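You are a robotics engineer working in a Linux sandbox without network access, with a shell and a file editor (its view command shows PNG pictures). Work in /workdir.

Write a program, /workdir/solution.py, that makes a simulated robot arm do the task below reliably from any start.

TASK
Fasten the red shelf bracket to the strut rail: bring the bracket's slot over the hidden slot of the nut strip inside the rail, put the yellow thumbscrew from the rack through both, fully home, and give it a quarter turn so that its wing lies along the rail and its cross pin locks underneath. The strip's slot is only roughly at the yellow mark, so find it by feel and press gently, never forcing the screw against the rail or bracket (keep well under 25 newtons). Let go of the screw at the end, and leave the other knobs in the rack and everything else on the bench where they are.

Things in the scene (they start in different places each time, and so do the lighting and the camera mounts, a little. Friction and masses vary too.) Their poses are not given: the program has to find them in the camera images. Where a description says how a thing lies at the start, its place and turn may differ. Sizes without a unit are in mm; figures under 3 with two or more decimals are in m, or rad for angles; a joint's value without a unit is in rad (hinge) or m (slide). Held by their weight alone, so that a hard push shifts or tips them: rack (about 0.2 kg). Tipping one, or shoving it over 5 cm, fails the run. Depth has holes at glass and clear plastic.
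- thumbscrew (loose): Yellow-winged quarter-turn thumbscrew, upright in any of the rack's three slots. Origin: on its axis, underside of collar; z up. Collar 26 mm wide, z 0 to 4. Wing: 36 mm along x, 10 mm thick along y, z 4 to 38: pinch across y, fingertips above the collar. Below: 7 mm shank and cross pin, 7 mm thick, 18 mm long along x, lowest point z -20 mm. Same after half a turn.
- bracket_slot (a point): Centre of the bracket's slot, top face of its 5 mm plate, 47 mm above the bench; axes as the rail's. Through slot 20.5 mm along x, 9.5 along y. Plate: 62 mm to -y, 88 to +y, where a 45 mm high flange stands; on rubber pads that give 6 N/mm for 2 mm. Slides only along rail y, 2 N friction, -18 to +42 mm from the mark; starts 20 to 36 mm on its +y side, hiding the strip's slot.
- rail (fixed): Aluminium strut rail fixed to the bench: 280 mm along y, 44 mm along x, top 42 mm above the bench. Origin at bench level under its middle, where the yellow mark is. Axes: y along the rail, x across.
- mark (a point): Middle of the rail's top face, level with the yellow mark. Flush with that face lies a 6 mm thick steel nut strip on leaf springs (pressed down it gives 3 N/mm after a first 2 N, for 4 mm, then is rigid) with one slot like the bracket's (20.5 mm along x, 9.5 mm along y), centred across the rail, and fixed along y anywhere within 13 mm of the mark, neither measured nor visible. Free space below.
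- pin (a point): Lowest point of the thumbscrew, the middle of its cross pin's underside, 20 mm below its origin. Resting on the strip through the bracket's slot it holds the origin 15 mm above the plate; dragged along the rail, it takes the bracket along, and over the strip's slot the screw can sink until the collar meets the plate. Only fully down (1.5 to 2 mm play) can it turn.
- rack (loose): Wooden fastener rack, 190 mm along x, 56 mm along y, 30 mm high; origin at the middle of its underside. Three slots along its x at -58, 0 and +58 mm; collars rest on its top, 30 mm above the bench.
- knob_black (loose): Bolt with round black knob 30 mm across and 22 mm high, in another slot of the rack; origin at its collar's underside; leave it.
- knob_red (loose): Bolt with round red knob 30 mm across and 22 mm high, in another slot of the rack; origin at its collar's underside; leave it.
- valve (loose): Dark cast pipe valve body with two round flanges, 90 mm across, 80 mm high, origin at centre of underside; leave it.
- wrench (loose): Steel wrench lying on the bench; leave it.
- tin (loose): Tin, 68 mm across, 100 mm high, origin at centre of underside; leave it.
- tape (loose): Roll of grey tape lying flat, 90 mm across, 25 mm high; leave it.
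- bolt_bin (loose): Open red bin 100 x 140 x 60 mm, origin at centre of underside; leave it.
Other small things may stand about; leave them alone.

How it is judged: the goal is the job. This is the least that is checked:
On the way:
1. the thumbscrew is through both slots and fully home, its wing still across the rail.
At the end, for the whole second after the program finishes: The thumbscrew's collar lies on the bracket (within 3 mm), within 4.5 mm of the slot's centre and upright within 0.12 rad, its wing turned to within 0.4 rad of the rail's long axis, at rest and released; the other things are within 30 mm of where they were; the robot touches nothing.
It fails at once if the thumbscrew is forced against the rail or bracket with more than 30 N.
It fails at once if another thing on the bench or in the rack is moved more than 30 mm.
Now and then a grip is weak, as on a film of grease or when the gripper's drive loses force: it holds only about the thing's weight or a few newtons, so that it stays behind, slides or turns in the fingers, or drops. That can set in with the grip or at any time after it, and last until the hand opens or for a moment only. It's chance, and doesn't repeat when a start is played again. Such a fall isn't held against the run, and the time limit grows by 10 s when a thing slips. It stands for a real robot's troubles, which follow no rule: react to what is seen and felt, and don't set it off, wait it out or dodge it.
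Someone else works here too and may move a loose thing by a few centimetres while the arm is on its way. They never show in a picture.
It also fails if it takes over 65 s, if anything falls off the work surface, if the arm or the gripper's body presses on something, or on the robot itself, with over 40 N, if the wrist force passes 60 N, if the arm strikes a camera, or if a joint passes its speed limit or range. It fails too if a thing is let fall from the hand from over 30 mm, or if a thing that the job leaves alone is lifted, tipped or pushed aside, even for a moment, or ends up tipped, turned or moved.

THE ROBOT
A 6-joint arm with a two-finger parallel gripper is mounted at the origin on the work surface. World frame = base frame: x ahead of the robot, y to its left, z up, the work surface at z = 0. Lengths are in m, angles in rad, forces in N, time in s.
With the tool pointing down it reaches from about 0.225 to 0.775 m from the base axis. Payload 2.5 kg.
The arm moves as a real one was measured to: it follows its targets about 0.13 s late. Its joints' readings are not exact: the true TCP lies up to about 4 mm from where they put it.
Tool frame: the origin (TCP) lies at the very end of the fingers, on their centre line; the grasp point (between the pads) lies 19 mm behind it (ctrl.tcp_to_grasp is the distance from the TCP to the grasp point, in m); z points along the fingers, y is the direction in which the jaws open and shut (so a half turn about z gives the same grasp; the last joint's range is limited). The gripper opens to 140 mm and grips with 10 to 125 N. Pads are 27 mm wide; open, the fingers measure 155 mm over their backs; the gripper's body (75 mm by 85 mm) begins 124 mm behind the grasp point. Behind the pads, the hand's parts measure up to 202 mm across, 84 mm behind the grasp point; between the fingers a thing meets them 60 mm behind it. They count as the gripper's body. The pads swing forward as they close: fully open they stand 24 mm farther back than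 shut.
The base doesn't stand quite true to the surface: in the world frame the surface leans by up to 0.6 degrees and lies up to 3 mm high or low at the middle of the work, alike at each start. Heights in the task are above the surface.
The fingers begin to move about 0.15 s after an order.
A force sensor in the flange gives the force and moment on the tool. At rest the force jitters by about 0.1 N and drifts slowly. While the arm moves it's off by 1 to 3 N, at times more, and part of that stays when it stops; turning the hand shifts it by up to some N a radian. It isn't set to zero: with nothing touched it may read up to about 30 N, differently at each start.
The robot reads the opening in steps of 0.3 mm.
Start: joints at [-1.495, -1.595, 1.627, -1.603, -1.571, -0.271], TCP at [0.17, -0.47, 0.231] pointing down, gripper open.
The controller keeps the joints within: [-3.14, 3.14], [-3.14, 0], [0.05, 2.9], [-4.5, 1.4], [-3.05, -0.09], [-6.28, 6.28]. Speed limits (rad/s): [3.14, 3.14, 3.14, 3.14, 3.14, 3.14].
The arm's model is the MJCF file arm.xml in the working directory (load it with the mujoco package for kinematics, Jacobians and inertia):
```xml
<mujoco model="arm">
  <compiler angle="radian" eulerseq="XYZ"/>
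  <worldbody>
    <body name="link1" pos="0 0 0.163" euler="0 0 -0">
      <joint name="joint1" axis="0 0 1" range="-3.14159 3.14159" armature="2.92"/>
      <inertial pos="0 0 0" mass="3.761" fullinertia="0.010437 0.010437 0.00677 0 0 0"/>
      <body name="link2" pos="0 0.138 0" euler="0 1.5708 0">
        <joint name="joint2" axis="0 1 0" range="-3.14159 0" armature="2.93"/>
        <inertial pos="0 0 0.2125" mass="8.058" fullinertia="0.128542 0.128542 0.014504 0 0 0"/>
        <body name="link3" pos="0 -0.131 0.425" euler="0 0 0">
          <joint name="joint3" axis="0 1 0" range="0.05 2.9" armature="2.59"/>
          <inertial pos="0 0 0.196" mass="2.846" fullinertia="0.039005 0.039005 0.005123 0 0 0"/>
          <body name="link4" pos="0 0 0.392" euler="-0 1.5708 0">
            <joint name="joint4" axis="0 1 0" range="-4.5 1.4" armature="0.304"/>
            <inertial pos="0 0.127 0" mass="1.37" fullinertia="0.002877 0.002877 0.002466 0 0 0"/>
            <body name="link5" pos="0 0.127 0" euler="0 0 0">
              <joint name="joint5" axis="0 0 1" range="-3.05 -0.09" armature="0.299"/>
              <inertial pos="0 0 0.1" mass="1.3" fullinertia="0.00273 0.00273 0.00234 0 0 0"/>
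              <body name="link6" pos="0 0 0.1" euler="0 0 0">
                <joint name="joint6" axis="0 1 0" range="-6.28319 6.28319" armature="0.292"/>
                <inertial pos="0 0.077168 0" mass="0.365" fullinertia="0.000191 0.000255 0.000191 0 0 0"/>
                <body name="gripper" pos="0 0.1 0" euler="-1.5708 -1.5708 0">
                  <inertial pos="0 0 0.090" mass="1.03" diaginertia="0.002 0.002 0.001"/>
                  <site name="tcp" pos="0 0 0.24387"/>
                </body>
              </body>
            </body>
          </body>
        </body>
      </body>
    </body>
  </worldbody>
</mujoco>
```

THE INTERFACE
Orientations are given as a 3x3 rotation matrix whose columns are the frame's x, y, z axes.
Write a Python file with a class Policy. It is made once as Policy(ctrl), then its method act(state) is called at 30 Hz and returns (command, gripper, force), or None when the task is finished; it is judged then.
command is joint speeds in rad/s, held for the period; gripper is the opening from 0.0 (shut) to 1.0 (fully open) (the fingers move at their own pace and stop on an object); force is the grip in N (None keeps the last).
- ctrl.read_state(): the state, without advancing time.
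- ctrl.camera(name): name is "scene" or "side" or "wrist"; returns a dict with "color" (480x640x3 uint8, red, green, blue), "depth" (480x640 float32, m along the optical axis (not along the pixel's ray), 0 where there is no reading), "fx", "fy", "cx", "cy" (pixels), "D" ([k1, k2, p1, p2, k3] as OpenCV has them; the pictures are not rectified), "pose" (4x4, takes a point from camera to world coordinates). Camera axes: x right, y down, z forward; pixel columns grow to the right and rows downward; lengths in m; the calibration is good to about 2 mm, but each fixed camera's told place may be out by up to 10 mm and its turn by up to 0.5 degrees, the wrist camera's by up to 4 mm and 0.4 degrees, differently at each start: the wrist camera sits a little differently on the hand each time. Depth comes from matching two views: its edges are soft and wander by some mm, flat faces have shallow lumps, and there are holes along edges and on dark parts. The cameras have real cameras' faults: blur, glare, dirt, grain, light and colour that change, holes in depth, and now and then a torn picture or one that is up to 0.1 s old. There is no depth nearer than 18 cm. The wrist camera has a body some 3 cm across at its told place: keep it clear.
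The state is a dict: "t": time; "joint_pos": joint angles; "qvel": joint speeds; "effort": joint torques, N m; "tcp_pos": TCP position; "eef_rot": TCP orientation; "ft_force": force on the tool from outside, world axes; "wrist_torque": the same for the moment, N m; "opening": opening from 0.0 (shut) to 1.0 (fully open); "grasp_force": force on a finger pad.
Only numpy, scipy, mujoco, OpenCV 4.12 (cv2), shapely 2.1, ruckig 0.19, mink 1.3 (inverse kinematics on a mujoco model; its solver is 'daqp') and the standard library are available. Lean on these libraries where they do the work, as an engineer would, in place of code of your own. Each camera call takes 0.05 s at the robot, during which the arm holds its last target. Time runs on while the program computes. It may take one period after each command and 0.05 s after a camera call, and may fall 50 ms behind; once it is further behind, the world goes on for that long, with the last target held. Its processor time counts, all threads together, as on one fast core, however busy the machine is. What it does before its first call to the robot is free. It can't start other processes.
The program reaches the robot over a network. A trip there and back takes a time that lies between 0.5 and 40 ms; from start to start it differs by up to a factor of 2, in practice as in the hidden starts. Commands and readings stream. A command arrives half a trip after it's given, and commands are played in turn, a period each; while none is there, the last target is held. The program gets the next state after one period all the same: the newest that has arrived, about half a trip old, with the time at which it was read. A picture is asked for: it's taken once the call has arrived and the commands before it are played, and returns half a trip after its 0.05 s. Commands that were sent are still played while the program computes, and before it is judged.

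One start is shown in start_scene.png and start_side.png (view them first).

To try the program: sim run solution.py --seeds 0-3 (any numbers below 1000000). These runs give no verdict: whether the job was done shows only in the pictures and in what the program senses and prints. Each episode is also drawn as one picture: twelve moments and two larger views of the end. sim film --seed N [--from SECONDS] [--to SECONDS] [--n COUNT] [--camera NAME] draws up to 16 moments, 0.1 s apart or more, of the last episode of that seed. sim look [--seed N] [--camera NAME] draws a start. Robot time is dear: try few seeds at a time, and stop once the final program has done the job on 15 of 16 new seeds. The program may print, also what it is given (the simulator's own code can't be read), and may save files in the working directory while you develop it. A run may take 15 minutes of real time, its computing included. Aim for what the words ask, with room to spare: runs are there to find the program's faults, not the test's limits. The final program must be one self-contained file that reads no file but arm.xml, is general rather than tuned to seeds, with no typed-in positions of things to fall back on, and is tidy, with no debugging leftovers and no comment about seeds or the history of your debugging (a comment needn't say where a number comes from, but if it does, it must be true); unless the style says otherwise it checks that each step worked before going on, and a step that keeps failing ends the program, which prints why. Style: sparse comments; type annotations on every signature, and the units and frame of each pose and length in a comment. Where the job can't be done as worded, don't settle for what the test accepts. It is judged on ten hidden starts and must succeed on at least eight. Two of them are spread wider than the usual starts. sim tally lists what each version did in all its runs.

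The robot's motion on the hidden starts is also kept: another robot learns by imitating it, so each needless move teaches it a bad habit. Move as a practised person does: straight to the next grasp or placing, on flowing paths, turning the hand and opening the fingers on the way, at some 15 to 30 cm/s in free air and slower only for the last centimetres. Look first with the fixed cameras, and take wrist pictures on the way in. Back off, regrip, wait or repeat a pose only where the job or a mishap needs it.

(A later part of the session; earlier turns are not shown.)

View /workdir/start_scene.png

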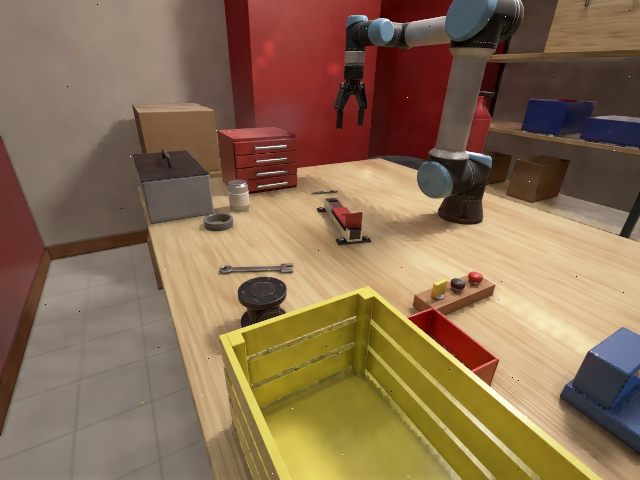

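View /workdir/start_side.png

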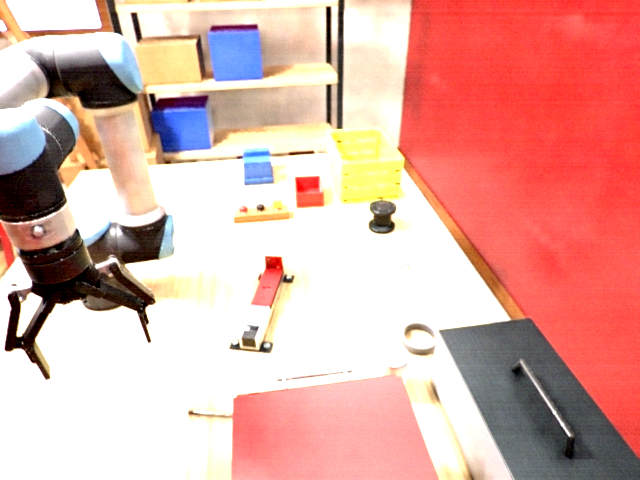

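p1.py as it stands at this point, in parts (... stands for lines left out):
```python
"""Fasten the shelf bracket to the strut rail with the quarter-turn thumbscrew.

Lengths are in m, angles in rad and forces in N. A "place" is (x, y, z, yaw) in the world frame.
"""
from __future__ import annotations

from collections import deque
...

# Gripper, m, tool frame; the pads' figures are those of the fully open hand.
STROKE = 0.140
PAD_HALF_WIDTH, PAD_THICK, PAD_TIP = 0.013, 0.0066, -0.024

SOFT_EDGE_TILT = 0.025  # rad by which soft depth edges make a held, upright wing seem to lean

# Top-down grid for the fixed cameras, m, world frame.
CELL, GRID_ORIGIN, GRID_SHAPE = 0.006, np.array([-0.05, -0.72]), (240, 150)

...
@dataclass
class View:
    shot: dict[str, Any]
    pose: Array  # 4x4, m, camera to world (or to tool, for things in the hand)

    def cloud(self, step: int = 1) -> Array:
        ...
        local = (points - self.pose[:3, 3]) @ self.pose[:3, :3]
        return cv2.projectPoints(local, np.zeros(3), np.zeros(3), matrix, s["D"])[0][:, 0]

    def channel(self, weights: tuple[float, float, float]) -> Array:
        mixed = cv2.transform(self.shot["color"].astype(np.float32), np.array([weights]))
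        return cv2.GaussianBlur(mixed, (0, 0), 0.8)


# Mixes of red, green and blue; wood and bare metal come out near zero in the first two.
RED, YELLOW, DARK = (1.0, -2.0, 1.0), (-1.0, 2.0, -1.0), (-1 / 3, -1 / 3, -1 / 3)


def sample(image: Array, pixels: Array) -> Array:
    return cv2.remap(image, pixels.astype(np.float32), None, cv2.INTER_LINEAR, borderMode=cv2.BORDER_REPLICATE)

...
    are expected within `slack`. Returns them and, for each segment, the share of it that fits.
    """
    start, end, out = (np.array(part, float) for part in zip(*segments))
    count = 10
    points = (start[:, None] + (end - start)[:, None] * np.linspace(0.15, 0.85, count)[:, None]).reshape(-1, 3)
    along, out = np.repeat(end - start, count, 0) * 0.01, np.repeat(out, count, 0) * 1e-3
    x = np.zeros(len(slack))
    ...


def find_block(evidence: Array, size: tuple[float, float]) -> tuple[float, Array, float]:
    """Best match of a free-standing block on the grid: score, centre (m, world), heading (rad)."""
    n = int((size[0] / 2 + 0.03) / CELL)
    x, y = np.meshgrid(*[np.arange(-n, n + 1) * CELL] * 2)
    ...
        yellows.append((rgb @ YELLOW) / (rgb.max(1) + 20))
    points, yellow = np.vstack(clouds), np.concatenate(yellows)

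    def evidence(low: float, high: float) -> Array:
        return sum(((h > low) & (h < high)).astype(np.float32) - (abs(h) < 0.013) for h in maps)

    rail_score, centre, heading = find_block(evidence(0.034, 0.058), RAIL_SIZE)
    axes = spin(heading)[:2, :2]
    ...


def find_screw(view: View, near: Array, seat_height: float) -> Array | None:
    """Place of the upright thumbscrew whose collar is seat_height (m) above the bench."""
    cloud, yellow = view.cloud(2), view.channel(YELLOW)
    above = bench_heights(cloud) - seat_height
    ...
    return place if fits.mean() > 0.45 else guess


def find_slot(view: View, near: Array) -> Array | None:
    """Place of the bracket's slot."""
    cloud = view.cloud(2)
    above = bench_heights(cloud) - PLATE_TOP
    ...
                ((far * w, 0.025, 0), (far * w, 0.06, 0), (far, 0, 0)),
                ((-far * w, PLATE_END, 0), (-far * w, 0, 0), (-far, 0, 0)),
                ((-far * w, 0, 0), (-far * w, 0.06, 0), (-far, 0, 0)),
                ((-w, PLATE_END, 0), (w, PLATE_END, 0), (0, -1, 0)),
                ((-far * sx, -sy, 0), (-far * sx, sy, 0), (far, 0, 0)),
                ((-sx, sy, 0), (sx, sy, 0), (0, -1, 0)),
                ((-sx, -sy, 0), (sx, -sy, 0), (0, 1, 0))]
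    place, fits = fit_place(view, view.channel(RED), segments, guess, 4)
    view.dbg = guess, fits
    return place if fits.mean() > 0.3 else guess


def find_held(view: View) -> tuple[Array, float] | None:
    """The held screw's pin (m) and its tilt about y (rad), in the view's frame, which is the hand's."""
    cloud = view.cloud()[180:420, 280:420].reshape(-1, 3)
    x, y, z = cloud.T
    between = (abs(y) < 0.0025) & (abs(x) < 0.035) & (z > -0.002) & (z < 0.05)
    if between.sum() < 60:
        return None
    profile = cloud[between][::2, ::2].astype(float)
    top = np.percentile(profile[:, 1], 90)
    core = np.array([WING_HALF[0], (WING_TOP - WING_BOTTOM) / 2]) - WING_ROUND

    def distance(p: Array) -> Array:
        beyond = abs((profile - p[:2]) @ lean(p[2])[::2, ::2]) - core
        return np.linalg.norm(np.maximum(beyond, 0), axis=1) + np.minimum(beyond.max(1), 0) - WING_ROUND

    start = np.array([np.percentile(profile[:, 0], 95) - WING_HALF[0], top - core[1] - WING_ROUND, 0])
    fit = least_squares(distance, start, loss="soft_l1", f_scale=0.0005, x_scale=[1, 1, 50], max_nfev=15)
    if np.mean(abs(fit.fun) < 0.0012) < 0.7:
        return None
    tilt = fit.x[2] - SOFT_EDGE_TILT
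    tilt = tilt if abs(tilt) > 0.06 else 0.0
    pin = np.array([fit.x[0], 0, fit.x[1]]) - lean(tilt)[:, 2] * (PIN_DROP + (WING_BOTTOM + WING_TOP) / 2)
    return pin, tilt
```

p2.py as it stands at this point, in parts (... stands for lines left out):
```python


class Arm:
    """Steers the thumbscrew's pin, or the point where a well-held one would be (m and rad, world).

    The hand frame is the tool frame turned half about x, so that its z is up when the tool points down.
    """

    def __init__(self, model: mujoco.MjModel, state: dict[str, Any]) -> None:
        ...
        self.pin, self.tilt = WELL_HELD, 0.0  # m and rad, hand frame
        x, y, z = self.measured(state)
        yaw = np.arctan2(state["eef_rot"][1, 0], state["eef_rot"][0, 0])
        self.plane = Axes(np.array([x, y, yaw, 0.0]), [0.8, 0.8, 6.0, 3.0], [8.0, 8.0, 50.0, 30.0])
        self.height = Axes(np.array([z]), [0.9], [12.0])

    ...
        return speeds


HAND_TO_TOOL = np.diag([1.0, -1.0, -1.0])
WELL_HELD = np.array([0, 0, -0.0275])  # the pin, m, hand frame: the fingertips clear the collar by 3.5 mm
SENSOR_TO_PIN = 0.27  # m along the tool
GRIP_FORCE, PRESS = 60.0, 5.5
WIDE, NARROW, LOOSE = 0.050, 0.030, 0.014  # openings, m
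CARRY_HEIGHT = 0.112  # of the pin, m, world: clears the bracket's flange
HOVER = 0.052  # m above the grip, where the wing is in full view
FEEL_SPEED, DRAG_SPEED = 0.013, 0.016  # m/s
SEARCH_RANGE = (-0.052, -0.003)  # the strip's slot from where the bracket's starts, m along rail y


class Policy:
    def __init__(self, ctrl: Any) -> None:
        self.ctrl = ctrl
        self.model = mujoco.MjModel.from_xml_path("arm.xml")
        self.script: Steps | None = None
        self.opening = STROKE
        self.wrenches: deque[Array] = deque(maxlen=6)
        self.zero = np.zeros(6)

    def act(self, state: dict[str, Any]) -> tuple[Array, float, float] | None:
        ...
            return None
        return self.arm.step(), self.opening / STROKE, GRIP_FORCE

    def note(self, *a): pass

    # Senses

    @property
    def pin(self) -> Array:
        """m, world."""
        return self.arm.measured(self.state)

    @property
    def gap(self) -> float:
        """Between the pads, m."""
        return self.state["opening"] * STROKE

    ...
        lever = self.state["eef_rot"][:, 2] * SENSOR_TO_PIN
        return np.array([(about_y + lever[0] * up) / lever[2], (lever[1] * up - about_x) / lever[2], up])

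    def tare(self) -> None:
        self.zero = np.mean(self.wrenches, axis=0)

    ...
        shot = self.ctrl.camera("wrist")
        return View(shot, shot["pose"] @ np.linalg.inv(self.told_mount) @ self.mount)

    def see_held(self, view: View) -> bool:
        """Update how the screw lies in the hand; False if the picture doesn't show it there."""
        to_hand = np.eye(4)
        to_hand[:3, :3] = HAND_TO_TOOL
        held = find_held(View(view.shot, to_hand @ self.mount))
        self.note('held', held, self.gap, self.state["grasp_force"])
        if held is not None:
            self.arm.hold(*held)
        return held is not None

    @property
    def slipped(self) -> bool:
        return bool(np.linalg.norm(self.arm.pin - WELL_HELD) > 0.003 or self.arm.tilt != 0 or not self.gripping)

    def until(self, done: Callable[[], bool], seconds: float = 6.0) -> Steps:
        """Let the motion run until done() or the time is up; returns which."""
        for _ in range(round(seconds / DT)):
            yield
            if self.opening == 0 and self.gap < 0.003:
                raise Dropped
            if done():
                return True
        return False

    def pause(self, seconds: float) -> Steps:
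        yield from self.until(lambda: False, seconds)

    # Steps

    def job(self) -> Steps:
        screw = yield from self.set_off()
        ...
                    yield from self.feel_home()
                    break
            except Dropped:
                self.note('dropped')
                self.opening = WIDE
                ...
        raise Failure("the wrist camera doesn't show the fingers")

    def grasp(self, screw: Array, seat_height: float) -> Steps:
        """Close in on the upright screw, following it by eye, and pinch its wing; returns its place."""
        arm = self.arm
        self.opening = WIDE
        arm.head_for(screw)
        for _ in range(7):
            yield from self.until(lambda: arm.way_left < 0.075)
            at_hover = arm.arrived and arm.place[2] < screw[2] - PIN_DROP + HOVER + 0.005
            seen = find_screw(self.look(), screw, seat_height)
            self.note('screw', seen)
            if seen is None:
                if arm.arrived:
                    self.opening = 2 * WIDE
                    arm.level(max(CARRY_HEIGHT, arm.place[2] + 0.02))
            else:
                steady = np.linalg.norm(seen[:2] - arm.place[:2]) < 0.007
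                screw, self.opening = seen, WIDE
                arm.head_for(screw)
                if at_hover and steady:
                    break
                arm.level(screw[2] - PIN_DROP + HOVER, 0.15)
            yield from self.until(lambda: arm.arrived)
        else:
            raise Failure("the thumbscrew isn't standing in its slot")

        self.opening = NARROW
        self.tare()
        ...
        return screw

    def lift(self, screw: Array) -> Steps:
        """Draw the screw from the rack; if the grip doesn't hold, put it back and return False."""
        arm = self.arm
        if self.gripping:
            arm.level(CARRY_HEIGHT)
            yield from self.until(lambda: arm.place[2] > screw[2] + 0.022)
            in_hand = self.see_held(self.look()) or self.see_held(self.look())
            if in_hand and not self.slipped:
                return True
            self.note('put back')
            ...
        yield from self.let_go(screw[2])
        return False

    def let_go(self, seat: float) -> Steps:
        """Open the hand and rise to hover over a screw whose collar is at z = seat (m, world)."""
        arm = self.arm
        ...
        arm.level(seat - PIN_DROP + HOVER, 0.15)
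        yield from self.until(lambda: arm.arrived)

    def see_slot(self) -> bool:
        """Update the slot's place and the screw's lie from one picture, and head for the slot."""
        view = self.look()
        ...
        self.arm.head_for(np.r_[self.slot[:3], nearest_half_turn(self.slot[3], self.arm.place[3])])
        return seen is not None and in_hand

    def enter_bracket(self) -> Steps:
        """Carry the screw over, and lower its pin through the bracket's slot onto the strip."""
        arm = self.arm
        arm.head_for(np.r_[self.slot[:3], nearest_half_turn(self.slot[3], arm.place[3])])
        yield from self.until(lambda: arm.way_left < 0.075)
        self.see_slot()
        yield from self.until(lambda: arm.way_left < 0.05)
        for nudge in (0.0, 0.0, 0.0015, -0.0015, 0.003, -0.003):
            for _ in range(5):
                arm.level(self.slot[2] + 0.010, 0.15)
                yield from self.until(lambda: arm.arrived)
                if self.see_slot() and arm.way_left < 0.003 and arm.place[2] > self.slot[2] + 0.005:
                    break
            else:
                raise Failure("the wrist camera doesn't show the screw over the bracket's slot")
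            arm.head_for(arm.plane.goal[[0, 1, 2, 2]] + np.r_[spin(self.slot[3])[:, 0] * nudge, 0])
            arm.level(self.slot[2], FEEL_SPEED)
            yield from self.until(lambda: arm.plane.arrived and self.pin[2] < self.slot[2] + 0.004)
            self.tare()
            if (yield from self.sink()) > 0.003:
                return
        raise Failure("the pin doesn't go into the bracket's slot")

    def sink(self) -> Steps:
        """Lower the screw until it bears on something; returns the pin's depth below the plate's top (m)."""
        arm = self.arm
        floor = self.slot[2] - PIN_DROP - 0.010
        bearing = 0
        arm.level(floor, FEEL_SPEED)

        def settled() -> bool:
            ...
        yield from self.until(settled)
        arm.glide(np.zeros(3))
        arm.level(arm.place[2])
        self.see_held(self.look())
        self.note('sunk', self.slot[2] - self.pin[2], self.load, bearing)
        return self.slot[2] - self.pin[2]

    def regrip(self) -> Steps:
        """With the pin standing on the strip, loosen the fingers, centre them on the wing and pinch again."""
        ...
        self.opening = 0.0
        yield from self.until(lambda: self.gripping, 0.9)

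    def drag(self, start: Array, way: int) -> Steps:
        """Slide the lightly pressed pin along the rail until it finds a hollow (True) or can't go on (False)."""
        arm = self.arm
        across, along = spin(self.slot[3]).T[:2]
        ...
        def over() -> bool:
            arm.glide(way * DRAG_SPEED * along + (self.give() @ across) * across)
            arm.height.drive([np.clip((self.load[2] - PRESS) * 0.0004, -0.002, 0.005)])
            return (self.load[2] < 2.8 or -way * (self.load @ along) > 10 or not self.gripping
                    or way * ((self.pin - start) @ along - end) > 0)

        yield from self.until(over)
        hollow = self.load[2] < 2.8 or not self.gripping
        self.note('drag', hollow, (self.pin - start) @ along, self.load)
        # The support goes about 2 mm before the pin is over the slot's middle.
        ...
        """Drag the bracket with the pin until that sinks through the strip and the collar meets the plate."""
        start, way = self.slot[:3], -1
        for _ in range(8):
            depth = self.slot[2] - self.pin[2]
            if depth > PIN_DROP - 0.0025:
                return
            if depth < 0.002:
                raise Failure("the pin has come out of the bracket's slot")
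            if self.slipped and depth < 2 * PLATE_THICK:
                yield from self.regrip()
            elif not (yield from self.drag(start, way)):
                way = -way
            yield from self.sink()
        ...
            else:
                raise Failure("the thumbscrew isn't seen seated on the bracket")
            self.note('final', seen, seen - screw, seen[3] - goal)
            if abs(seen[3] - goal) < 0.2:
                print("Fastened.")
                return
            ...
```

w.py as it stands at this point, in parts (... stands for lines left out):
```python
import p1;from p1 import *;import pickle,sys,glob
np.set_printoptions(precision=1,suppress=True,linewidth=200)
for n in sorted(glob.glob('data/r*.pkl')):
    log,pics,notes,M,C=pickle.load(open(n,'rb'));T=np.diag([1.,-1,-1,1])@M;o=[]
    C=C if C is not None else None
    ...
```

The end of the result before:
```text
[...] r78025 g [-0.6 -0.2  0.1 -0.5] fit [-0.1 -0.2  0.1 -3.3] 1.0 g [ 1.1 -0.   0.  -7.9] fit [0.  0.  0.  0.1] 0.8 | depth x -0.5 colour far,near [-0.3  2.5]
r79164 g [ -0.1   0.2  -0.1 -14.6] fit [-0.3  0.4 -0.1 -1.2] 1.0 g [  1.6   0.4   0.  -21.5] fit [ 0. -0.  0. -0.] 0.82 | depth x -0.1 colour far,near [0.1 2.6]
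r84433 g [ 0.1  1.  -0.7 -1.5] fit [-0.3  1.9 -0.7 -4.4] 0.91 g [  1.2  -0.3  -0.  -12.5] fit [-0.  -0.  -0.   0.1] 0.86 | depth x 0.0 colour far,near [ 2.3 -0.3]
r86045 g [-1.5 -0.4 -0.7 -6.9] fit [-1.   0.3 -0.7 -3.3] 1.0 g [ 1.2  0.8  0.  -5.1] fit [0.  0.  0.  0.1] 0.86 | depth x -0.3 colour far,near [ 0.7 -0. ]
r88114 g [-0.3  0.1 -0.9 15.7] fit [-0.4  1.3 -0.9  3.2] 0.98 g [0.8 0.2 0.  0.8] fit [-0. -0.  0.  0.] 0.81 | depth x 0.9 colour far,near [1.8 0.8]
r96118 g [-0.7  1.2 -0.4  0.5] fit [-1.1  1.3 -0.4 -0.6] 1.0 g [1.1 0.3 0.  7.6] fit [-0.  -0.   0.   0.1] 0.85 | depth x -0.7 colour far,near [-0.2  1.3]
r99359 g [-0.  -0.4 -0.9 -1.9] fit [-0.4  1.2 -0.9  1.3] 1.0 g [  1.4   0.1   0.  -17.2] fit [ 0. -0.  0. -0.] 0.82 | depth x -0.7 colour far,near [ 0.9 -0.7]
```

```bash
cd /workdir; python - <<'E'
s=open('p1.py').read()
def rep(a,b):
    global s
    assert a in s,a
    s=s.replace(a,b)
rep("SOFT_EDGE_TILT = 0.025  # rad by which soft depth edges make a held, upright wing seem to lean\n\n","")
rep("    view.dbg = guess, fits\n","")
rep('''def find_slot(view: View, near: Array) -> Array | None:
    """Place of the bracket's slot."""''','''def find_slot(view: View, near: Array, covered: bool) -> Array | None:
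    """Place of the bracket's slot, expected at the place `near`; `covered` if the screw hides its sides."""''')
rep('''                ((-w, PLATE_END, 0), (w, PLATE_END, 0), (0, -1, 0)),
                ((-far * sx, -sy, 0), (-far * sx, sy, 0), (far, 0, 0)),
                ((-sx, sy, 0), (sx, sy, 0), (0, -1, 0)),
                ((-sx, -sy, 0), (sx, -sy, 0), (0, 1, 0))]
''','''                ((-w, PLATE_END, 0), (0, PLATE_END, 0), (0, -1, 0)),
                ((0, PLATE_END, 0), (w, PLATE_END, 0), (0, -1, 0)),
                ((-far * sx, -sy, 0), (-far * sx, sy, 0), (far, 0, 0))]
    if not covered:
        segments += [((-sx, side * sy, 0), (sx, side * sy, 0), (0, -side, 0)) for side in (1, -1)]
''')
rep("    return place if fits.mean() > 0.3 else guess\n","""    if fits[:4].mean() < 0.4:
        return guess
    if fits[4:6].mean() < 0.5:  # glare on the plate's end: depth places it better along the rail
        place[:3] += spin(yaw)[:, 1] * ((guess - place)[:3] @ spin(yaw)[:, 1])
    return place
""")
rep('''        if 0.02 < size[0] < 0.046 and size[1] < 0.018 and len(around) > 0.7 * patch.sum() \\
                and yellow[::2, ::2][patch].mean() > 0:
            tops.append((np.linalg.norm(centre - near[:2]), centre, heading, np.median(around[:, 2])))''','''        away = np.linalg.norm(centre - near[:2])
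        if (0.02 < size[0] < 0.046 and size[1] < 0.018 and len(around) > 0.7 * patch.sum() and away < 0.16
                and yellow[::2, ::2][patch].mean() > -15):
            tops.append((away, centre, heading, np.median(around[:, 2])))''')
rep('''"""Place of the upright thumbscrew whose collar is seat_height (m) above the bench."""''','''"""Place of the upright screw nearest the place `near` whose collar is seat_height (m) above the bench."""''')
a=s.index('def find_held')
s=s[:a]+'''def find_held(view: View) -> tuple[Array, float] | None:
    """The held screw's pin (m) and tilt about y (rad) in the hand frame, from the wing's top and end."""
    cloud = view.cloud()[180:420, 280:420].reshape(-1, 3)
    x, y, z = cloud.T
    between_pads = (abs(y) < 0.0025) & (abs(x) < 0.035) & (z > -0.002) & (z < 0.05)
    if between_pads.sum() < 60:
        return None
    profile = cloud[between_pads][::2, ::2].astype(float)
    half = np.array([WING_HALF[0], (WING_TOP - WING_BOTTOM) / 2])

    def past_core(p: Array) -> Array:
        return abs((profile - p[:2]) @ lean(p[2])[::2, ::2]) - (half - WING_ROUND)

    def distance(p: Array) -> Array:
        past = past_core(p)
        return np.linalg.norm(np.maximum(past, 0), axis=1) + np.minimum(past.max(1), 0) - WING_ROUND

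    start = np.r_[np.percentile(profile, 93, axis=0) - half, 0]
    fit = least_squares(distance, start, loss="soft_l1", f_scale=0.0005, x_scale=[1, 1, 50], max_nfev=15)
    on_wing = abs(fit.fun) < 0.0012
    if on_wing.mean() < 0.7 or (past_core(fit.x)[on_wing] < 0).sum(0).min() < 12:
        return None
    x, z, tilt = fit.x
    # Depth's wandering edges alone can fake this much shift and tilt.
    x, tilt = x * (abs(x) > 0.0018), tilt * (abs(tilt) > 0.12)
    return np.array([x, 0, z]) - lean(tilt)[:, 2] * (PIN_DROP + WING_BOTTOM + half[1]), tilt
'''
rep('''Lengths are in m, angles in rad and forces in N. A "place" is (x, y, z, yaw) in the world frame.
''','''Lengths are in m, angles in rad and forces in N. A "place" is (x, y, z, yaw) in the world frame.
The hand frame is the tool frame turned half about x, so that its z is up when the tool points down.
''')
rep("camera to world (or to tool, for things in the hand)","camera to world (to the tool or hand frame, for what moves with the hand)")
rep('''    def channel(self, weights: tuple[float, float, float]) -> Array:
''','''    def channel(self, weights: tuple[float, float, float]) -> Array:
''')
rep('''# Mixes of red, green and blue; wood and bare metal come out near zero in the first two.
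RED, YELLOW, DARK = (1.0, -2.0, 1.0), (-1.0, 2.0, -1.0), (-1 / 3, -1 / 3, -1 / 3)


''','')
rep('''# Top-down grid''','''HAND_TO_TOOL = np.diag([1.0, -1.0, -1.0])
SENSOR_TO_PIN = 0.27  # m along tool z
WELL_HELD = np.array([0, 0, -0.0275])  # the pin, m, hand frame: the fingertips clear the collar by 3.5 mm

GRIP_FORCE, PRESS, NO_SUPPORT = 60.0, 5.5, 2.8  # N
WIDE, NARROW, LOOSE = 0.050, 0.030, 0.014  # between the pads, m
CARRY_HEIGHT = 0.118  # of the pin, m, world z: clears the bracket's flange
HOVER = 0.052  # m above the grip, where the whole wing is in view
FEEL_SPEED, DRAG_SPEED = 0.013, 0.016  # m/s
SEARCH_RANGE = (-0.052, -0.003)  # the strip's slot from where the bracket's starts, m along rail y

# Mixes of red, green and blue; wood and bare metal come out low in the first two.
RED, YELLOW, DARK = (1.0, -2.0, 1.0), (-1.0, 2.0, -1.0), (-1 / 3, -1 / 3, -1 / 3)

# Top-down grid''')
rep("PAD_TIP = 0.013, 0.0066, -0.024\n\n","PAD_TIP = 0.013, 0.0066, -0.024\n")
rep('''"""Best match of a free-standing block on the grid:''','''"""Best match of a free-standing block of this size (m) on the grid:''')
rep("    count = 10\n    points = (start[:, None] + (end - start)[:, None] * np.linspace(0.15, 0.85, count)[:, None]).reshape(-1, 3)","    count = 10\n    points = (start[:, None] + (end - start)[:, None] * np.linspace(0.15, 0.85, count)[:, None]).reshape(-1, 3)")
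rep("    def evidence(low: float, high: float) -> Array:\n","    def evidence(low: float, high: float) -> Array:\n        \"\"\"Per cell: cameras that see it between low and high (m above the bench), less those that see bench.\"\"\"\n")
open('p1.py','w').write(s)

s=open('p2.py').read()
a=s.index('HAND_TO_TOOL = np');b=s.index('class Policy');s=s[:a]+s[b:]
rep('''(m and rad, world).

    The hand frame is the tool frame turned half about x, so that its z is up when the tool points down.
    """''','''(m and rad, world)."""''')
rep("        self.plane = Axes(","        # x, y, the screw's yaw and its pitch; then z, which moves in its own time.\n        self.plane = Axes(")
rep('''        self.opening = STROKE
        self.wrenches: deque[Array] = deque(maxlen=6)
''','''        self.opening = STROKE  # m between the pads, as ordered
        self.slot = np.zeros(4)  # place of the bracket's slot, once found
        self.slot_seen_close = False
        self.told_mount = self.mount = np.eye(4)  # wrist camera to tool, m: as told and as calibrated
        self.wrenches: deque[Array] = deque(maxlen=6)  # N and N m, world axes
''')
a=s.index('    def see_held');b=s.index('    def until')
s=s[:a]+'''    def see_held(self, view: View) -> bool:
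        """Update how the screw lies in the hand; False if the picture doesn't show that."""
        mount = self.mount.copy()
        mount[:3] = HAND_TO_TOOL @ mount[:3]
        held = find_held(View(view.shot, mount))
        self.note('held', held, self.gap, self.state["grasp_force"])
        if held is not None:
            self.arm.hold(*held)
        return held is not None

    def see_slot(self) -> bool:
        """Update the slot's place and the screw's lie from one picture, and head for the slot."""
        view = self.look()
        seen = find_slot(view, self.slot, covered=self.arm.way_left < 0.02)
        self.note('slot', seen)
        if seen is not None:
            self.slot, self.slot_seen_close = seen, True
        self.see_held(view)
        self.head_for_slot()
        return seen is not None

    # Moves

    def head_for_slot(self, nudge: float = 0.0) -> None:
        """Head for the bracket's slot, or nudge (m) beside its centre along rail x."""
        target = placed(self.slot, np.array([nudge, 0, 0]))
        self.arm.head_for(np.r_[target, nearest_half_turn(self.slot[3], self.arm.place[3])])

'''+s[b:]
rep('''    def tare(self)''','''    @property
    def slipped(self) -> bool:
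        return bool(np.linalg.norm(self.arm.pin - WELL_HELD) > 0.003 or self.arm.tilt != 0 or not self.gripping)

    def tare(self)''')
a=s.index('    def see_slot',s.index('    def let_go'));b=s.index('    def sink')
s=s[:a]+'''    def enter_bracket(self) -> Steps:
        """Carry the screw over, and lower its pin through the bracket's slot onto the strip."""
        arm = self.arm
        self.head_for_slot()
        yield from self.until(lambda: arm.way_left < 0.075)
        self.see_slot()
        yield from self.until(lambda: arm.way_left < 0.05)
        for nudge in (0.0, 0.0, 0.0015, -0.0015, 0.003, -0.003):
            for _ in range(4):
                arm.level(self.slot[2] + 0.010, 0.15)
                yield from self.until(lambda: arm.arrived)
                if self.see_slot() and arm.way_left < 0.004 and arm.place[2] > self.slot[2] + 0.005:
                    break
            if not self.slot_seen_close:
                raise Failure("the wrist camera doesn't show the bracket")
            self.head_for_slot(nudge)
            arm.level(self.slot[2] + 0.001, FEEL_SPEED)
            yield from self.until(lambda: arm.plane.arrived and self.pin[2] < self.slot[2] + 0.004)
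            self.tare()
            yield from self.sink()
            if self.depth > PLATE_THICK - 0.0008:
                return
        raise Failure("the pin doesn't go into the bracket's slot")

'''+s[b:]
rep('''"""Lower the screw until it bears on something; returns the pin's depth below the plate's top (m)."""''','''"""Lower the screw, yielding sideways, until it bears on something; then see how it lies in the hand."""''')
rep("        floor = self.slot[2] - PIN_DROP - 0.010\n        bearing = 0\n","        floor = self.slot[2] - PIN_DROP - 0.010  # m, world z\n        bearing = 0  # periods in contact\n")
rep("        return self.slot[2] - self.pin[2]\n","")
rep('''    @property
    def gap(self)''','''    @property
    def depth(self) -> float:
        """Of the pin below the plate's top, m."""
        return self.slot[2] - self.pin[2]

    @property
    def gap(self)''')
rep('''        """m, world."""''','''        """Where the pin is, m, world."""''')
rep('''            depth = self.slot[2] - self.pin[2]
            if depth > PIN_DROP - 0.0025:
                return
            if depth < 0.002:''','''            if self.depth > PIN_DROP - 0.0015:
                return
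            if self.depth < 0.002:''')
rep("self.slipped and depth < 2","self.slipped and self.depth < 2")
rep("start, way, fresh = self.slot[:3], -1, False","way, regripped = -1, False")
rep("fresh = self.slipped","regripped = self.slipped");rep("(fresh and","(regripped and");rep("if fresh:","if regripped:")
rep("self.drag(start, way)","self.drag(way)");rep("def drag(self, start: Array, way: int)","def drag(self, way: int)");rep("(self.pin - start)","(self.pin - self.slot[:3])")
rep("self.load[2] < 2.8","self.load[2] < NO_SUPPORT")
rep("Slide the lightly pressed pin along the rail until it finds a hollow (True) or can't go on (False).","Slide the lightly pressed pin along way * rail y; False if it ends at a stop or out of range.")
rep('''        for _ in range(7):
            far = arm.way_left > 0.075
            yield from self.until(lambda: arm.way_left < 0.075 if far else arm.arrived)
            at_hover = arm.arrived and arm.place[2] < screw[2] - PIN_DROP + HOVER + 0.005
            seen = find_screw(self.look(), screw, seat_height)
            self.note('screw', seen)
            if seen is None:
                if arm.arrived:
                    self.opening = 2 * WIDE
                    arm.level(max(CARRY_HEIGHT, arm.place[2] + 0.02))
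            else:
                steady = np.linalg.norm(seen[:2] - arm.place[:2]) < 0.007
                screw, self.opening = seen, WIDE
                arm.head_for(screw)
                if at_hover and steady:
                    break
                arm.level(screw[2] - PIN_DROP + HOVER, 0.15)
        else:
            raise Failure("the thumbscrew isn't standing in its slot")
''','''        far = arm.way_left > 0.075
        yield from self.until(lambda: arm.way_left < 0.075 if far else arm.arrived)
        for _ in range(6):
            seen = find_screw(self.look(), screw, seat_height)
            self.note('screw', seen)
            if seen is not None:
                lined_up = arm.arrived and np.linalg.norm(seen[:2] - arm.place[:2]) < 0.007
                screw, self.opening = seen, WIDE
                arm.head_for(screw)
                if lined_up:
                    break
                arm.level(screw[2] - PIN_DROP + HOVER, 0.15)
            elif arm.arrived:
                self.opening = 2 * WIDE
                arm.level(CARRY_HEIGHT)
            yield from self.until(lambda: arm.arrived)
        else:
            raise Failure("the thumbscrew isn't standing in its slot")
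''')
rep('''"""Close in on the upright screw, following it by eye, and pinch its wing; returns its place."""''','''"""Close in by eye on the screw seated seat_height (m) above the bench and pinch it; returns its place."""''')
rep('''            in_hand = self.see_held(self.look()) or self.see_held(self.look())
            if in_hand and not self.slipped:''','''            self.see_held(self.look())
            if not self.slipped:''')
rep('''"""Draw the screw from the rack; if''','''"""Draw the screw from its place in the rack; if''')
rep("nearly_in = screw[2] - PIN_DROP + 0.006","nearly_in = screw[2] - PIN_DROP + 0.006  # the pin, m, world z")
rep("abs(seen[3] - goal) < 0.2:","abs(seen[3] - goal) < 0.25:")
rep("    # Steps\n\n","    # The job\n\n")
open('p2.py','w').write(s)
E
cat > build.sh <<'E'
cat p1.py p2.py devtail.py > dev.py
cat p1.py p2.py | grep -v "self.note(" | python -c "
import sys;print(sys.stdin.read().replace('    def note(self, *a): pass\n\n',''),end='')" > solution.py
E
sh build.sh
cat > w.py <<'E'
from p1 import *;import pickle,sys,glob
np.set_printoptions(precision=1,suppress=True,linewidth=200)
for n in sorted(glob.glob('data/r*.pkl')):
    log,pics,notes,M,C=pickle.load(open(n,'rb'));T=np.diag([1.,-1,-1,1])@M;o=[]
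    c,st=[(p[1],p[2]) for p in pics if p[0]=='wrist'][0];H=np.eye(4);H[:3,:3]=st['eef_rot'];H[:3,3]=st['tcp_pos'];C=np.linalg.inv(np.linalg.inv(H)@c['pose'])@M
    near=notes[0][1][1];old=[(t,a[1]) for t,a in notes if a[0].startswith('slot')];ref=old[-1][1];print(n[5:11],end=' ')
    for i,(t,s) in enumerate(old[:2]):
        c=[p[1] for p in pics if p[2]['t']==t][0];r=find_slot(View(c,c['pose']@C),near,i>0)
        print(np.r_[(r-ref)[:3]@spin(ref[3]),(r-ref)[3]]*1e3,end=' ')
    print([None if (h:=find_held(View(p[1],T))) is None else (round(h[0][0]*1e3,1),round(h[0][2]*1e3,1)) for p in pics if p[0]=='wrist' and p[2]['opening']<.1])
E
python w.py | sed 's/np.float64//g;s/[()]//g'
cat dev.py > inj.py; cat >> inj.py <<'E'

_Dev = Policy
MODES = dict(zip([0.60, 0.62, 0.43, 0.44, 0.56, 0.66], "ABCDEF"))
class Policy(_Dev):
    mode = None; ov = None; done = 0
    def act(s, st):
        r = super().act(st)
        if s.mode is None:
            s.mode = MODES[min(MODES, key=lambda k: abs(k - s.slot[0]))]; print('MODE', s.mode)
        if r and s.ov is not None:
            if s.opening > 0 or st['t'] > s.ov[1]: s.ov = None
            elif st['t'] >= s.ov[0]: r = (r[0], 0.0115 / STROKE, r[2])
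        return r
    def lift(s, screw):
        if s.mode == 'A' and not s.done: s.done = 1; s.ov = (0, 99)
        return (yield from super().lift(screw))
    def head_for_slot(s, nudge=0.0):
        super().head_for_slot(nudge + (0.004 if s.mode == 'B' else 0))
    def drag(s, way):
        if s.mode == 'C' and not s.done: s.done = 1; s.ov = (s.state['t'] + .4, 99)
        global NO_SUPPORT
        NO_SUPPORT = -9 if s.mode == 'D' and not s.done else 2.8
        if s.mode == 'D': s.done = 1
        if s.mode in 'EF' and not s.done:
            s.done = 1; ax = spin(s.slot[3])[:, 0]; p0 = s.arm.place; o = []
            s.arm.level(s.slot[2] - 0.0045); yield from s.pause(.6); s.tare()
            for sg in (1, -1):
                s.arm.glide(sg * ax * .002); yield from s.until(lambda: -sg * (s.load @ ax) > 2, 3); o.append((s.pin - p0[:3]) @ ax)
            s.note('walls', np.array(o) * 1e3); s.arm.head_for(p0); yield from s.pause(.5); yield from s.sink()
        return (yield from super().drag(way))
    def look(s):
        v = super().look()
        if s.mode == 'E' and sum(p[0] == 'wrist' for p in s.pics) == 2: v.pose[:3, 3] += [-.02, .03, 0]
        return v
E
sim run inj.py --seeds 0-5 > run.log; sed -i 's/np.float..//g;s/array//g' run.log; grep -v "held ((\[.0.  *,  0.  *, -0.02[78].*0.0)) 0.007[59]\|drawn\|printed\|mount" run.log
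```

```text
r07813 [-0.2  1.2 -0.5  3.2] [0.  0.  0.  0.1] [-0.0, -27.8, -0.0, -27.8, -0.0, -27.7, -0.0, -27.7, -0.0, -27.7]
r10923 [ 0.2  1.  -0.2 13.6] [ 0.   2.  -0.1  0.8] [0.0, -27.7, 0.0, -27.8, 0.0, -27.7, 0.0, -27.7, 0.0, -27.8, 0.0, -27.8]
r23305 [-0.5  0.7 -0.2 -1.3] [ 0.   0.2 -0.   0.1] [-0.0, -27.8, -0.0, -27.7, -0.0, -27.8, -0.0, -28.0, -0.0, -27.7, 0.0, -28.0]
r23824 [-0.4  1.1 -0.3 -0.9] [ 0.   0.4  0.  -0. ] [0.0, -28.1, 0.0, -31.9, 0.0, -31.9, 0.0, -32.3, -0.0, -27.7, -0.0, -27.9]
r29191 [-0.7  1.1 -0.5 -1.9] [ 0.   0.4 -0.  -0.1] [0.0, -28.1, 0.0, -27.8, 0.0, -28.1, 0.0, -28.1, 0.0, -28.1]
r29532 [-0.3  0.8  0.1 -0.3] [ 0.   0.1  0.1 -0.6] [0.0, -28.6, 0.0, -28.6, 0.0, -28.7, 0.0, -28.7, 0.0, -28.4, 0.0, -28.5, 0.0, -28.7]
r29571 [-0.2 -0.7 -1.1 -3.3] [0.  0.1 0.  0.3] [0.0, -27.7, -0.0, -27.4, 0.0, -27.7, -0.0, -27.6, -0.0, -27.4]
r30081 [ 0.3 -0.6 -0.3 -4.7] [ 0.   0.  -0.   0.4] [0.0, -27.6, 0.0, -27.6, 0.0, -28.0, 0.0, -27.8, 0.0, -27.6]
r49405 [-0.2 -0.7 -0.5 -1.7] [ 0.   0.2 -0.   0.3] [-0.0, -27.7, -0.0, -27.4, -0.0, -27.8, -0.0, -27.4, -0.0, -27.6]
r58859 [ 0.7  1.6 -0.8  1.4] [-0.   0.  -0.   0.1] [-0.0, -27.6, -0.0, -27.5, -0.0, -27.5, -0.0, -27.4, -0.0, -27.7]
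r63002 [-0.1  1.8  0.2 -3. ] [-0.   2.4  0.  -0.4] [-0.0, -27.5, -0.0, -27.2, -0.0, -27.6, -0.0, -27.3, 0.0, -27.5]
r70951 [-0.5  0.6 -0.2 -1. ] [ 0.   0.2 -0.  -0.1] [0.0, -27.9, -0.0, -27.7, 0.0, -27.9, 0.0, -27.8, 0.0, -27.8]
r77451 [-0.5  0.5 -0.3 -0.7] [-0.   0.1 -0.   0.4] [-0.0, -27.6, -0.0, -27.6, 0.0, -27.8, -0.0, -27.6, -0.0, -27.6]
r78025 [-0.1 -0.2  0.1 -3.8] [0.  0.1 0.  0.2] [-0.0, -27.9, -0.0, -28.0, -0.0, -28.0, -0.0, -27.8, -0.0, -27.7]
r79164 [-0.3  0.3 -0.1 -1.4] [0.  0.3 0.  0.1] [-0.0, -27.8, -0.0, -27.8, -0.0, -28.0, -0.0, -27.7, -0.0, -28.0]
r84433 [-0.3  1.8 -0.7 -4.3] [-0.   0.  -0.   0.7] [0.0, -27.9, 0.0, -28.0, 0.0, -27.9, -0.0, -27.6, -0.0, -27.9]
r86045 [-1.   0.3 -0.7 -3.6] [0.  0.2 0.  0. ] [0.0, -27.9, -0.0, -27.7, -0.0, -27.8, -0.0, -27.6, -0.0, -27.7]
r88114 [-0.4  1.4 -0.9  3.2] [0.  0.4 0.  0.9] [0.0, -27.6, 0.0, -27.5, 0.0, -27.4, 0.0, -27.3, 0.0, -27.6, 0.0, -27.6]
r96118 [-1.1  1.4 -0.4 -0.8] [-0.   0.3  0.   0.4] [-0.0, -28.5, -0.0, -27.9, -0.0, -28.3, -0.0, -28.1, -0.0, -28.5]
r99359 [-0.4  1.1 -0.9  0.9] [-0.   0.1  0.   0.6] [0.0, -28.1, 0.0, -28.2, 0.0, -27.9, -0.0, -27.8, -0.0, -27.8]
seed 0: ran (17.66 s, 0.17 s of it while the program computed)
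  peaks (forces smoothed over 0.04 s; joint_speed as a share of its limit): {'wrist_N': 7.94, 'joint_speed': 0.47}
    0.00 survey [ 0.604  -0.0835  0.047  -0.2618] [ 0.6701  0.1609  0.03   -0.1745]
    MODE A
    3.12 screw [ 0.6808  0.1649  0.0273 -0.2698]
    3.82 screw [ 0.6791  0.1626  0.0266 -0.2936]
    5.23 held (([ 0.    ,  0.    , -0.0492]), (0.0)) 0.01155 0.0
    5.23 put back
    5.68 held None 0.01155 0.0
    6.37 screw [ 0.6792  0.163   0.0267 -0.2751]
    8.73 slot [ 0.6121 -0.0802  0.0434 -0.2984]
    9.56 slot [ 0.6123 -0.0815  0.0445 -0.2993]
    11.04 sunk 0.006567696257439137 [-1.8851  0.6299  6.6758] 6
    12.56 drag True -0.02021467126112356 [0.6122 0.559  2.5607]
    14.03 sunk 0.020491533898991984 [-1.822   1.7867  8.2586] 6
    15.51 turned True [3.0644 3.3099 5.4672]
    16.31 final [ 0.6072 -0.1017  0.0448 -1.8688] [0.001  0.0009 0.0002 0.0013] 0.0013161443226576974
    Fastened.
    LOG r88114
seed 1: ran (24.05 s, 0.21 s of it while the program computed)
  peaks (forces smoothed over 0.04 s; joint_speed as a share of its limit): {'wrist_N': 8.48, 'joint_speed': 0.47}
    0.00 survey [ 0.6178 -0.1563  0.047   0.2618] [0.4112 0.2799 0.03   0.0873]
    MODE B
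    3.08 screw [0.4088 0.2872 0.0319 0.1674]
    3.77 screw [0.4077 0.2867 0.031  0.1148]
    6.93 slot [ 0.6132 -0.153   0.0457  0.2627]
    7.72 slot [ 0.614  -0.1535  0.046   0.2626]
    8.87 sunk 0.0012923470817559485 [-2.1353  0.9241  8.507 ] 6
    9.25 slot [ 0.614  -0.1535  0.0459  0.2607]
    10.41 sunk 0.0010753776802930742 [-1.6098  0.5237  7.0321] 6
    10.79 slot [ 0.6141 -0.1535  0.0459  0.2623]
    11.94 sunk 0.0013090259194327297 [-1.488   0.4956  7.5744] 6
    12.32 slot [ 0.6141 -0.1534  0.0459  0.2623]
    13.51 sunk 0.001246850686938153 [-1.7991  0.752   7.316 ] 6
    13.89 slot [ 0.6141 -0.1535  0.046   0.263 ]
    15.04 sunk 0.0009830435008839067 [-2.0579  0.8297  7.8741] 6
    15.43 slot [ 0.6141 -0.1533  0.046   0.2639]
    16.98 sunk 0.0064724769119891 [-1.5688  0.687   6.5041] 6
    18.80 drag True -0.025111164577558742 [-0.0209  1.6861  1.0729]
    20.37 sunk 0.020807433597971096 [-2.9285  1.7628  7.2073] 8
    21.85 turned True [1.1194 3.0339 6.7881]
    22.65 final [ 0.6227 -0.1783  0.046  -1.3078] [ 0.0004  0.0007  0.0001 -0.0009] -0.0008997806262693864
    Fastened.
    LOG r23305
seed 2: ran (16.5 s, 0.17 s of it while the program computed)
  peaks (forces smoothed over 0.04 s; joint_speed as a share of its limit): {'wrist_N': 8.93, 'joint_speed': 0.47}
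    0.00 survey [ 0.4346 -0.0826  0.047  -0.2618] [ 0.4644  0.1535  0.03   -0.4363]
    MODE C
    2.75 screw [ 0.4635  0.1476  0.0297 -0.3182]
    3.41 screw [ 0.4626  0.1471  0.0294 -0.3458]
    5.67 slot [ 0.4281 -0.0845  0.0469 -0.2506]
    6.49 slot [ 0.4283 -0.085   0.047  -0.2499]
    8.04 sunk 0.0067111077239284805 [-1.7983  0.9088  6.7169] 6
    8.62 drag True -0.005043981274247529 [1.5718 4.66   3.6174]
    9.03 held (([ 0.    ,  0.    , -0.0261]), (0.0)) 0.01155 2.1505017432627938
    9.03 sunk 0.006000383370101656 [-0.8893  2.2088  4.5494] 6
    9.03 regrip
    10.15 sunk 0.006416025385784521 [-1.786   1.4613  6.5571] 6
    11.33 drag True -0.02179381688525571 [0.8133 0.6943 2.7853]
    12.87 sunk 0.020429809304673453 [-1.8602  2.7677  8.1581] 8
    14.35 turned True [2.9752 0.3284 5.8674]
    15.15 final [ 0.4225 -0.1071  0.0473 -1.8643] [-0.0007  0.0009  0.0002 -0.0436] -0.04362189591658283
    Fastened.
    LOG r70951
seed 3: ran (15.82 s, 0.22 s of it while the program computed)
  peaks (forces smoothed over 0.04 s; joint_speed as a share of its limit): {'wrist_N': 11.26, 'joint_speed': 0.47}
    0.00 survey [ 0.439  -0.0958  0.047   0.    ] [ 0.5585  0.1968  0.03   -0.3491]
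    MODE D
    3.07 screw [ 0.5585  0.1926  0.0295 -0.2802]
    3.76 screw [ 0.5572  0.1924  0.0288 -0.2881]
    6.29 slot [ 0.4316 -0.0963  0.0468  0.0392]
    7.11 slot [ 0.4319 -0.0983  0.0474  0.0429]
    8.56 sunk 0.006042128973458745 [-1.5252  0.7182  5.6077] 6
    10.51 drag False -0.026476327792208477 [-0.9767 10.2686  3.1107]
    12.18 sunk 0.02050067996627084 [-1.364   3.1878  6.6127] 10
    13.66 turned True [1.659  4.261  6.7337]
    14.46 final [ 0.4341 -0.1224  0.0476 -1.4726] [0.0011 0.0012 0.0002 0.0553] 0.055321774193865636
    Fastened.
    LOG r84433
seed 4: ran (20.37 s, 0.14 s of it while the program computed)
  peaks (forces smoothed over 0.04 s; joint_speed as a share of its limit): {'wrist_N': 7.69, 'joint_speed': 0.47}
    0.00 survey [ 0.5614 -0.1518  0.047  -0.2618] [0.601  0.087  0.03   0.1745]
    MODE E
    2.76 screw [0.5871 0.1221 0.029  0.2171]
    3.45 screw [0.6068 0.0921 0.0284 0.1825]
    4.03 screw [0.6057 0.091  0.0286 0.1813]
    6.37 slot [ 0.5638 -0.1497  0.0457 -0.2618]
    7.15 slot [ 0.5641 -0.1506  0.0461 -0.259 ]
    8.70 sunk 0.006546417671638466 [-1.3826  0.6795  6.4567] 6
    12.18 walls [ 1.4097 -1.392 ]
    13.08 sunk 0.006750351220165575 [-1.4997  0.8074  6.7774] 6
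    15.28 drag True -0.030957060516738282 [0.5482 0.6038 2.7834]
    16.74 sunk 0.020898843525938272 [-1.3952  2.6985  8.1324] 6
    18.23 turned True [1.0579 2.2014 5.627 ]
    19.02 final [ 0.5565 -0.1815  0.0463 -1.8489] [ 0.0005  0.0008  0.0002 -0.0191] -0.01912891815783868
    Fastened.
    LOG r23824
seed 5: ran (21.93 s, 0.13 s of it while the program computed)
  peaks (forces smoothed over 0.04 s; joint_speed as a share of its limit): {'wrist_N': 8.35, 'joint_speed': 0.47}
    0.00 survey [ 0.6648 -0.1257  0.047  -0.1745] [0.3519 0.2809 0.03   0.1745]
    MODE F
    3.02 screw [0.3513 0.2879 0.0307 0.2841]
    3.71 screw [0.3501 0.2862 0.0302 0.2059]
    6.97 slot [ 0.6611 -0.1285  0.0439 -0.1369]
    6.97 held (([ 0.    ,  0.    , -0.0328]), (0.0)) 0.00726 64.92999315261841
    7.76 slot [ 0.6606 -0.1276  0.0442 -0.1353]
    7.76 held (([ 0.    ,  0.    , -0.0327]), (0.0)) 0.00726 64.95113611221313
    9.31 held (([ 0.    ,  0.    , -0.0328]), (0.0)) 0.00726 65.63471674919128
    9.31 sunk 0.006505156459453584 [-1.3217  0.5189  6.7444] 6
    9.31 regrip
    10.53 sunk 0.006008305817430906 [-1.4382  0.5282  6.1011] 6
    14.31 walls [ 2.1956 -0.6084]
    15.21 sunk 0.006450860268394601 [-1.7857  0.5692  6.0071] 6
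    16.83 drag True -0.02190802457610688 [0.2999 0.8223 1.1093]
    18.30 sunk 0.020832546293082427 [-2.2438  2.5449  7.9385] 6
    19.78 turned True [0.6807 1.5975 5.1806]
    20.58 final [ 0.6582 -0.1494  0.0441 -1.7257] [ 0.0005  0.0017 -0.     -0.0196] -0.019586621875641752
    Fastened.
    LOG r30081
6 run
```

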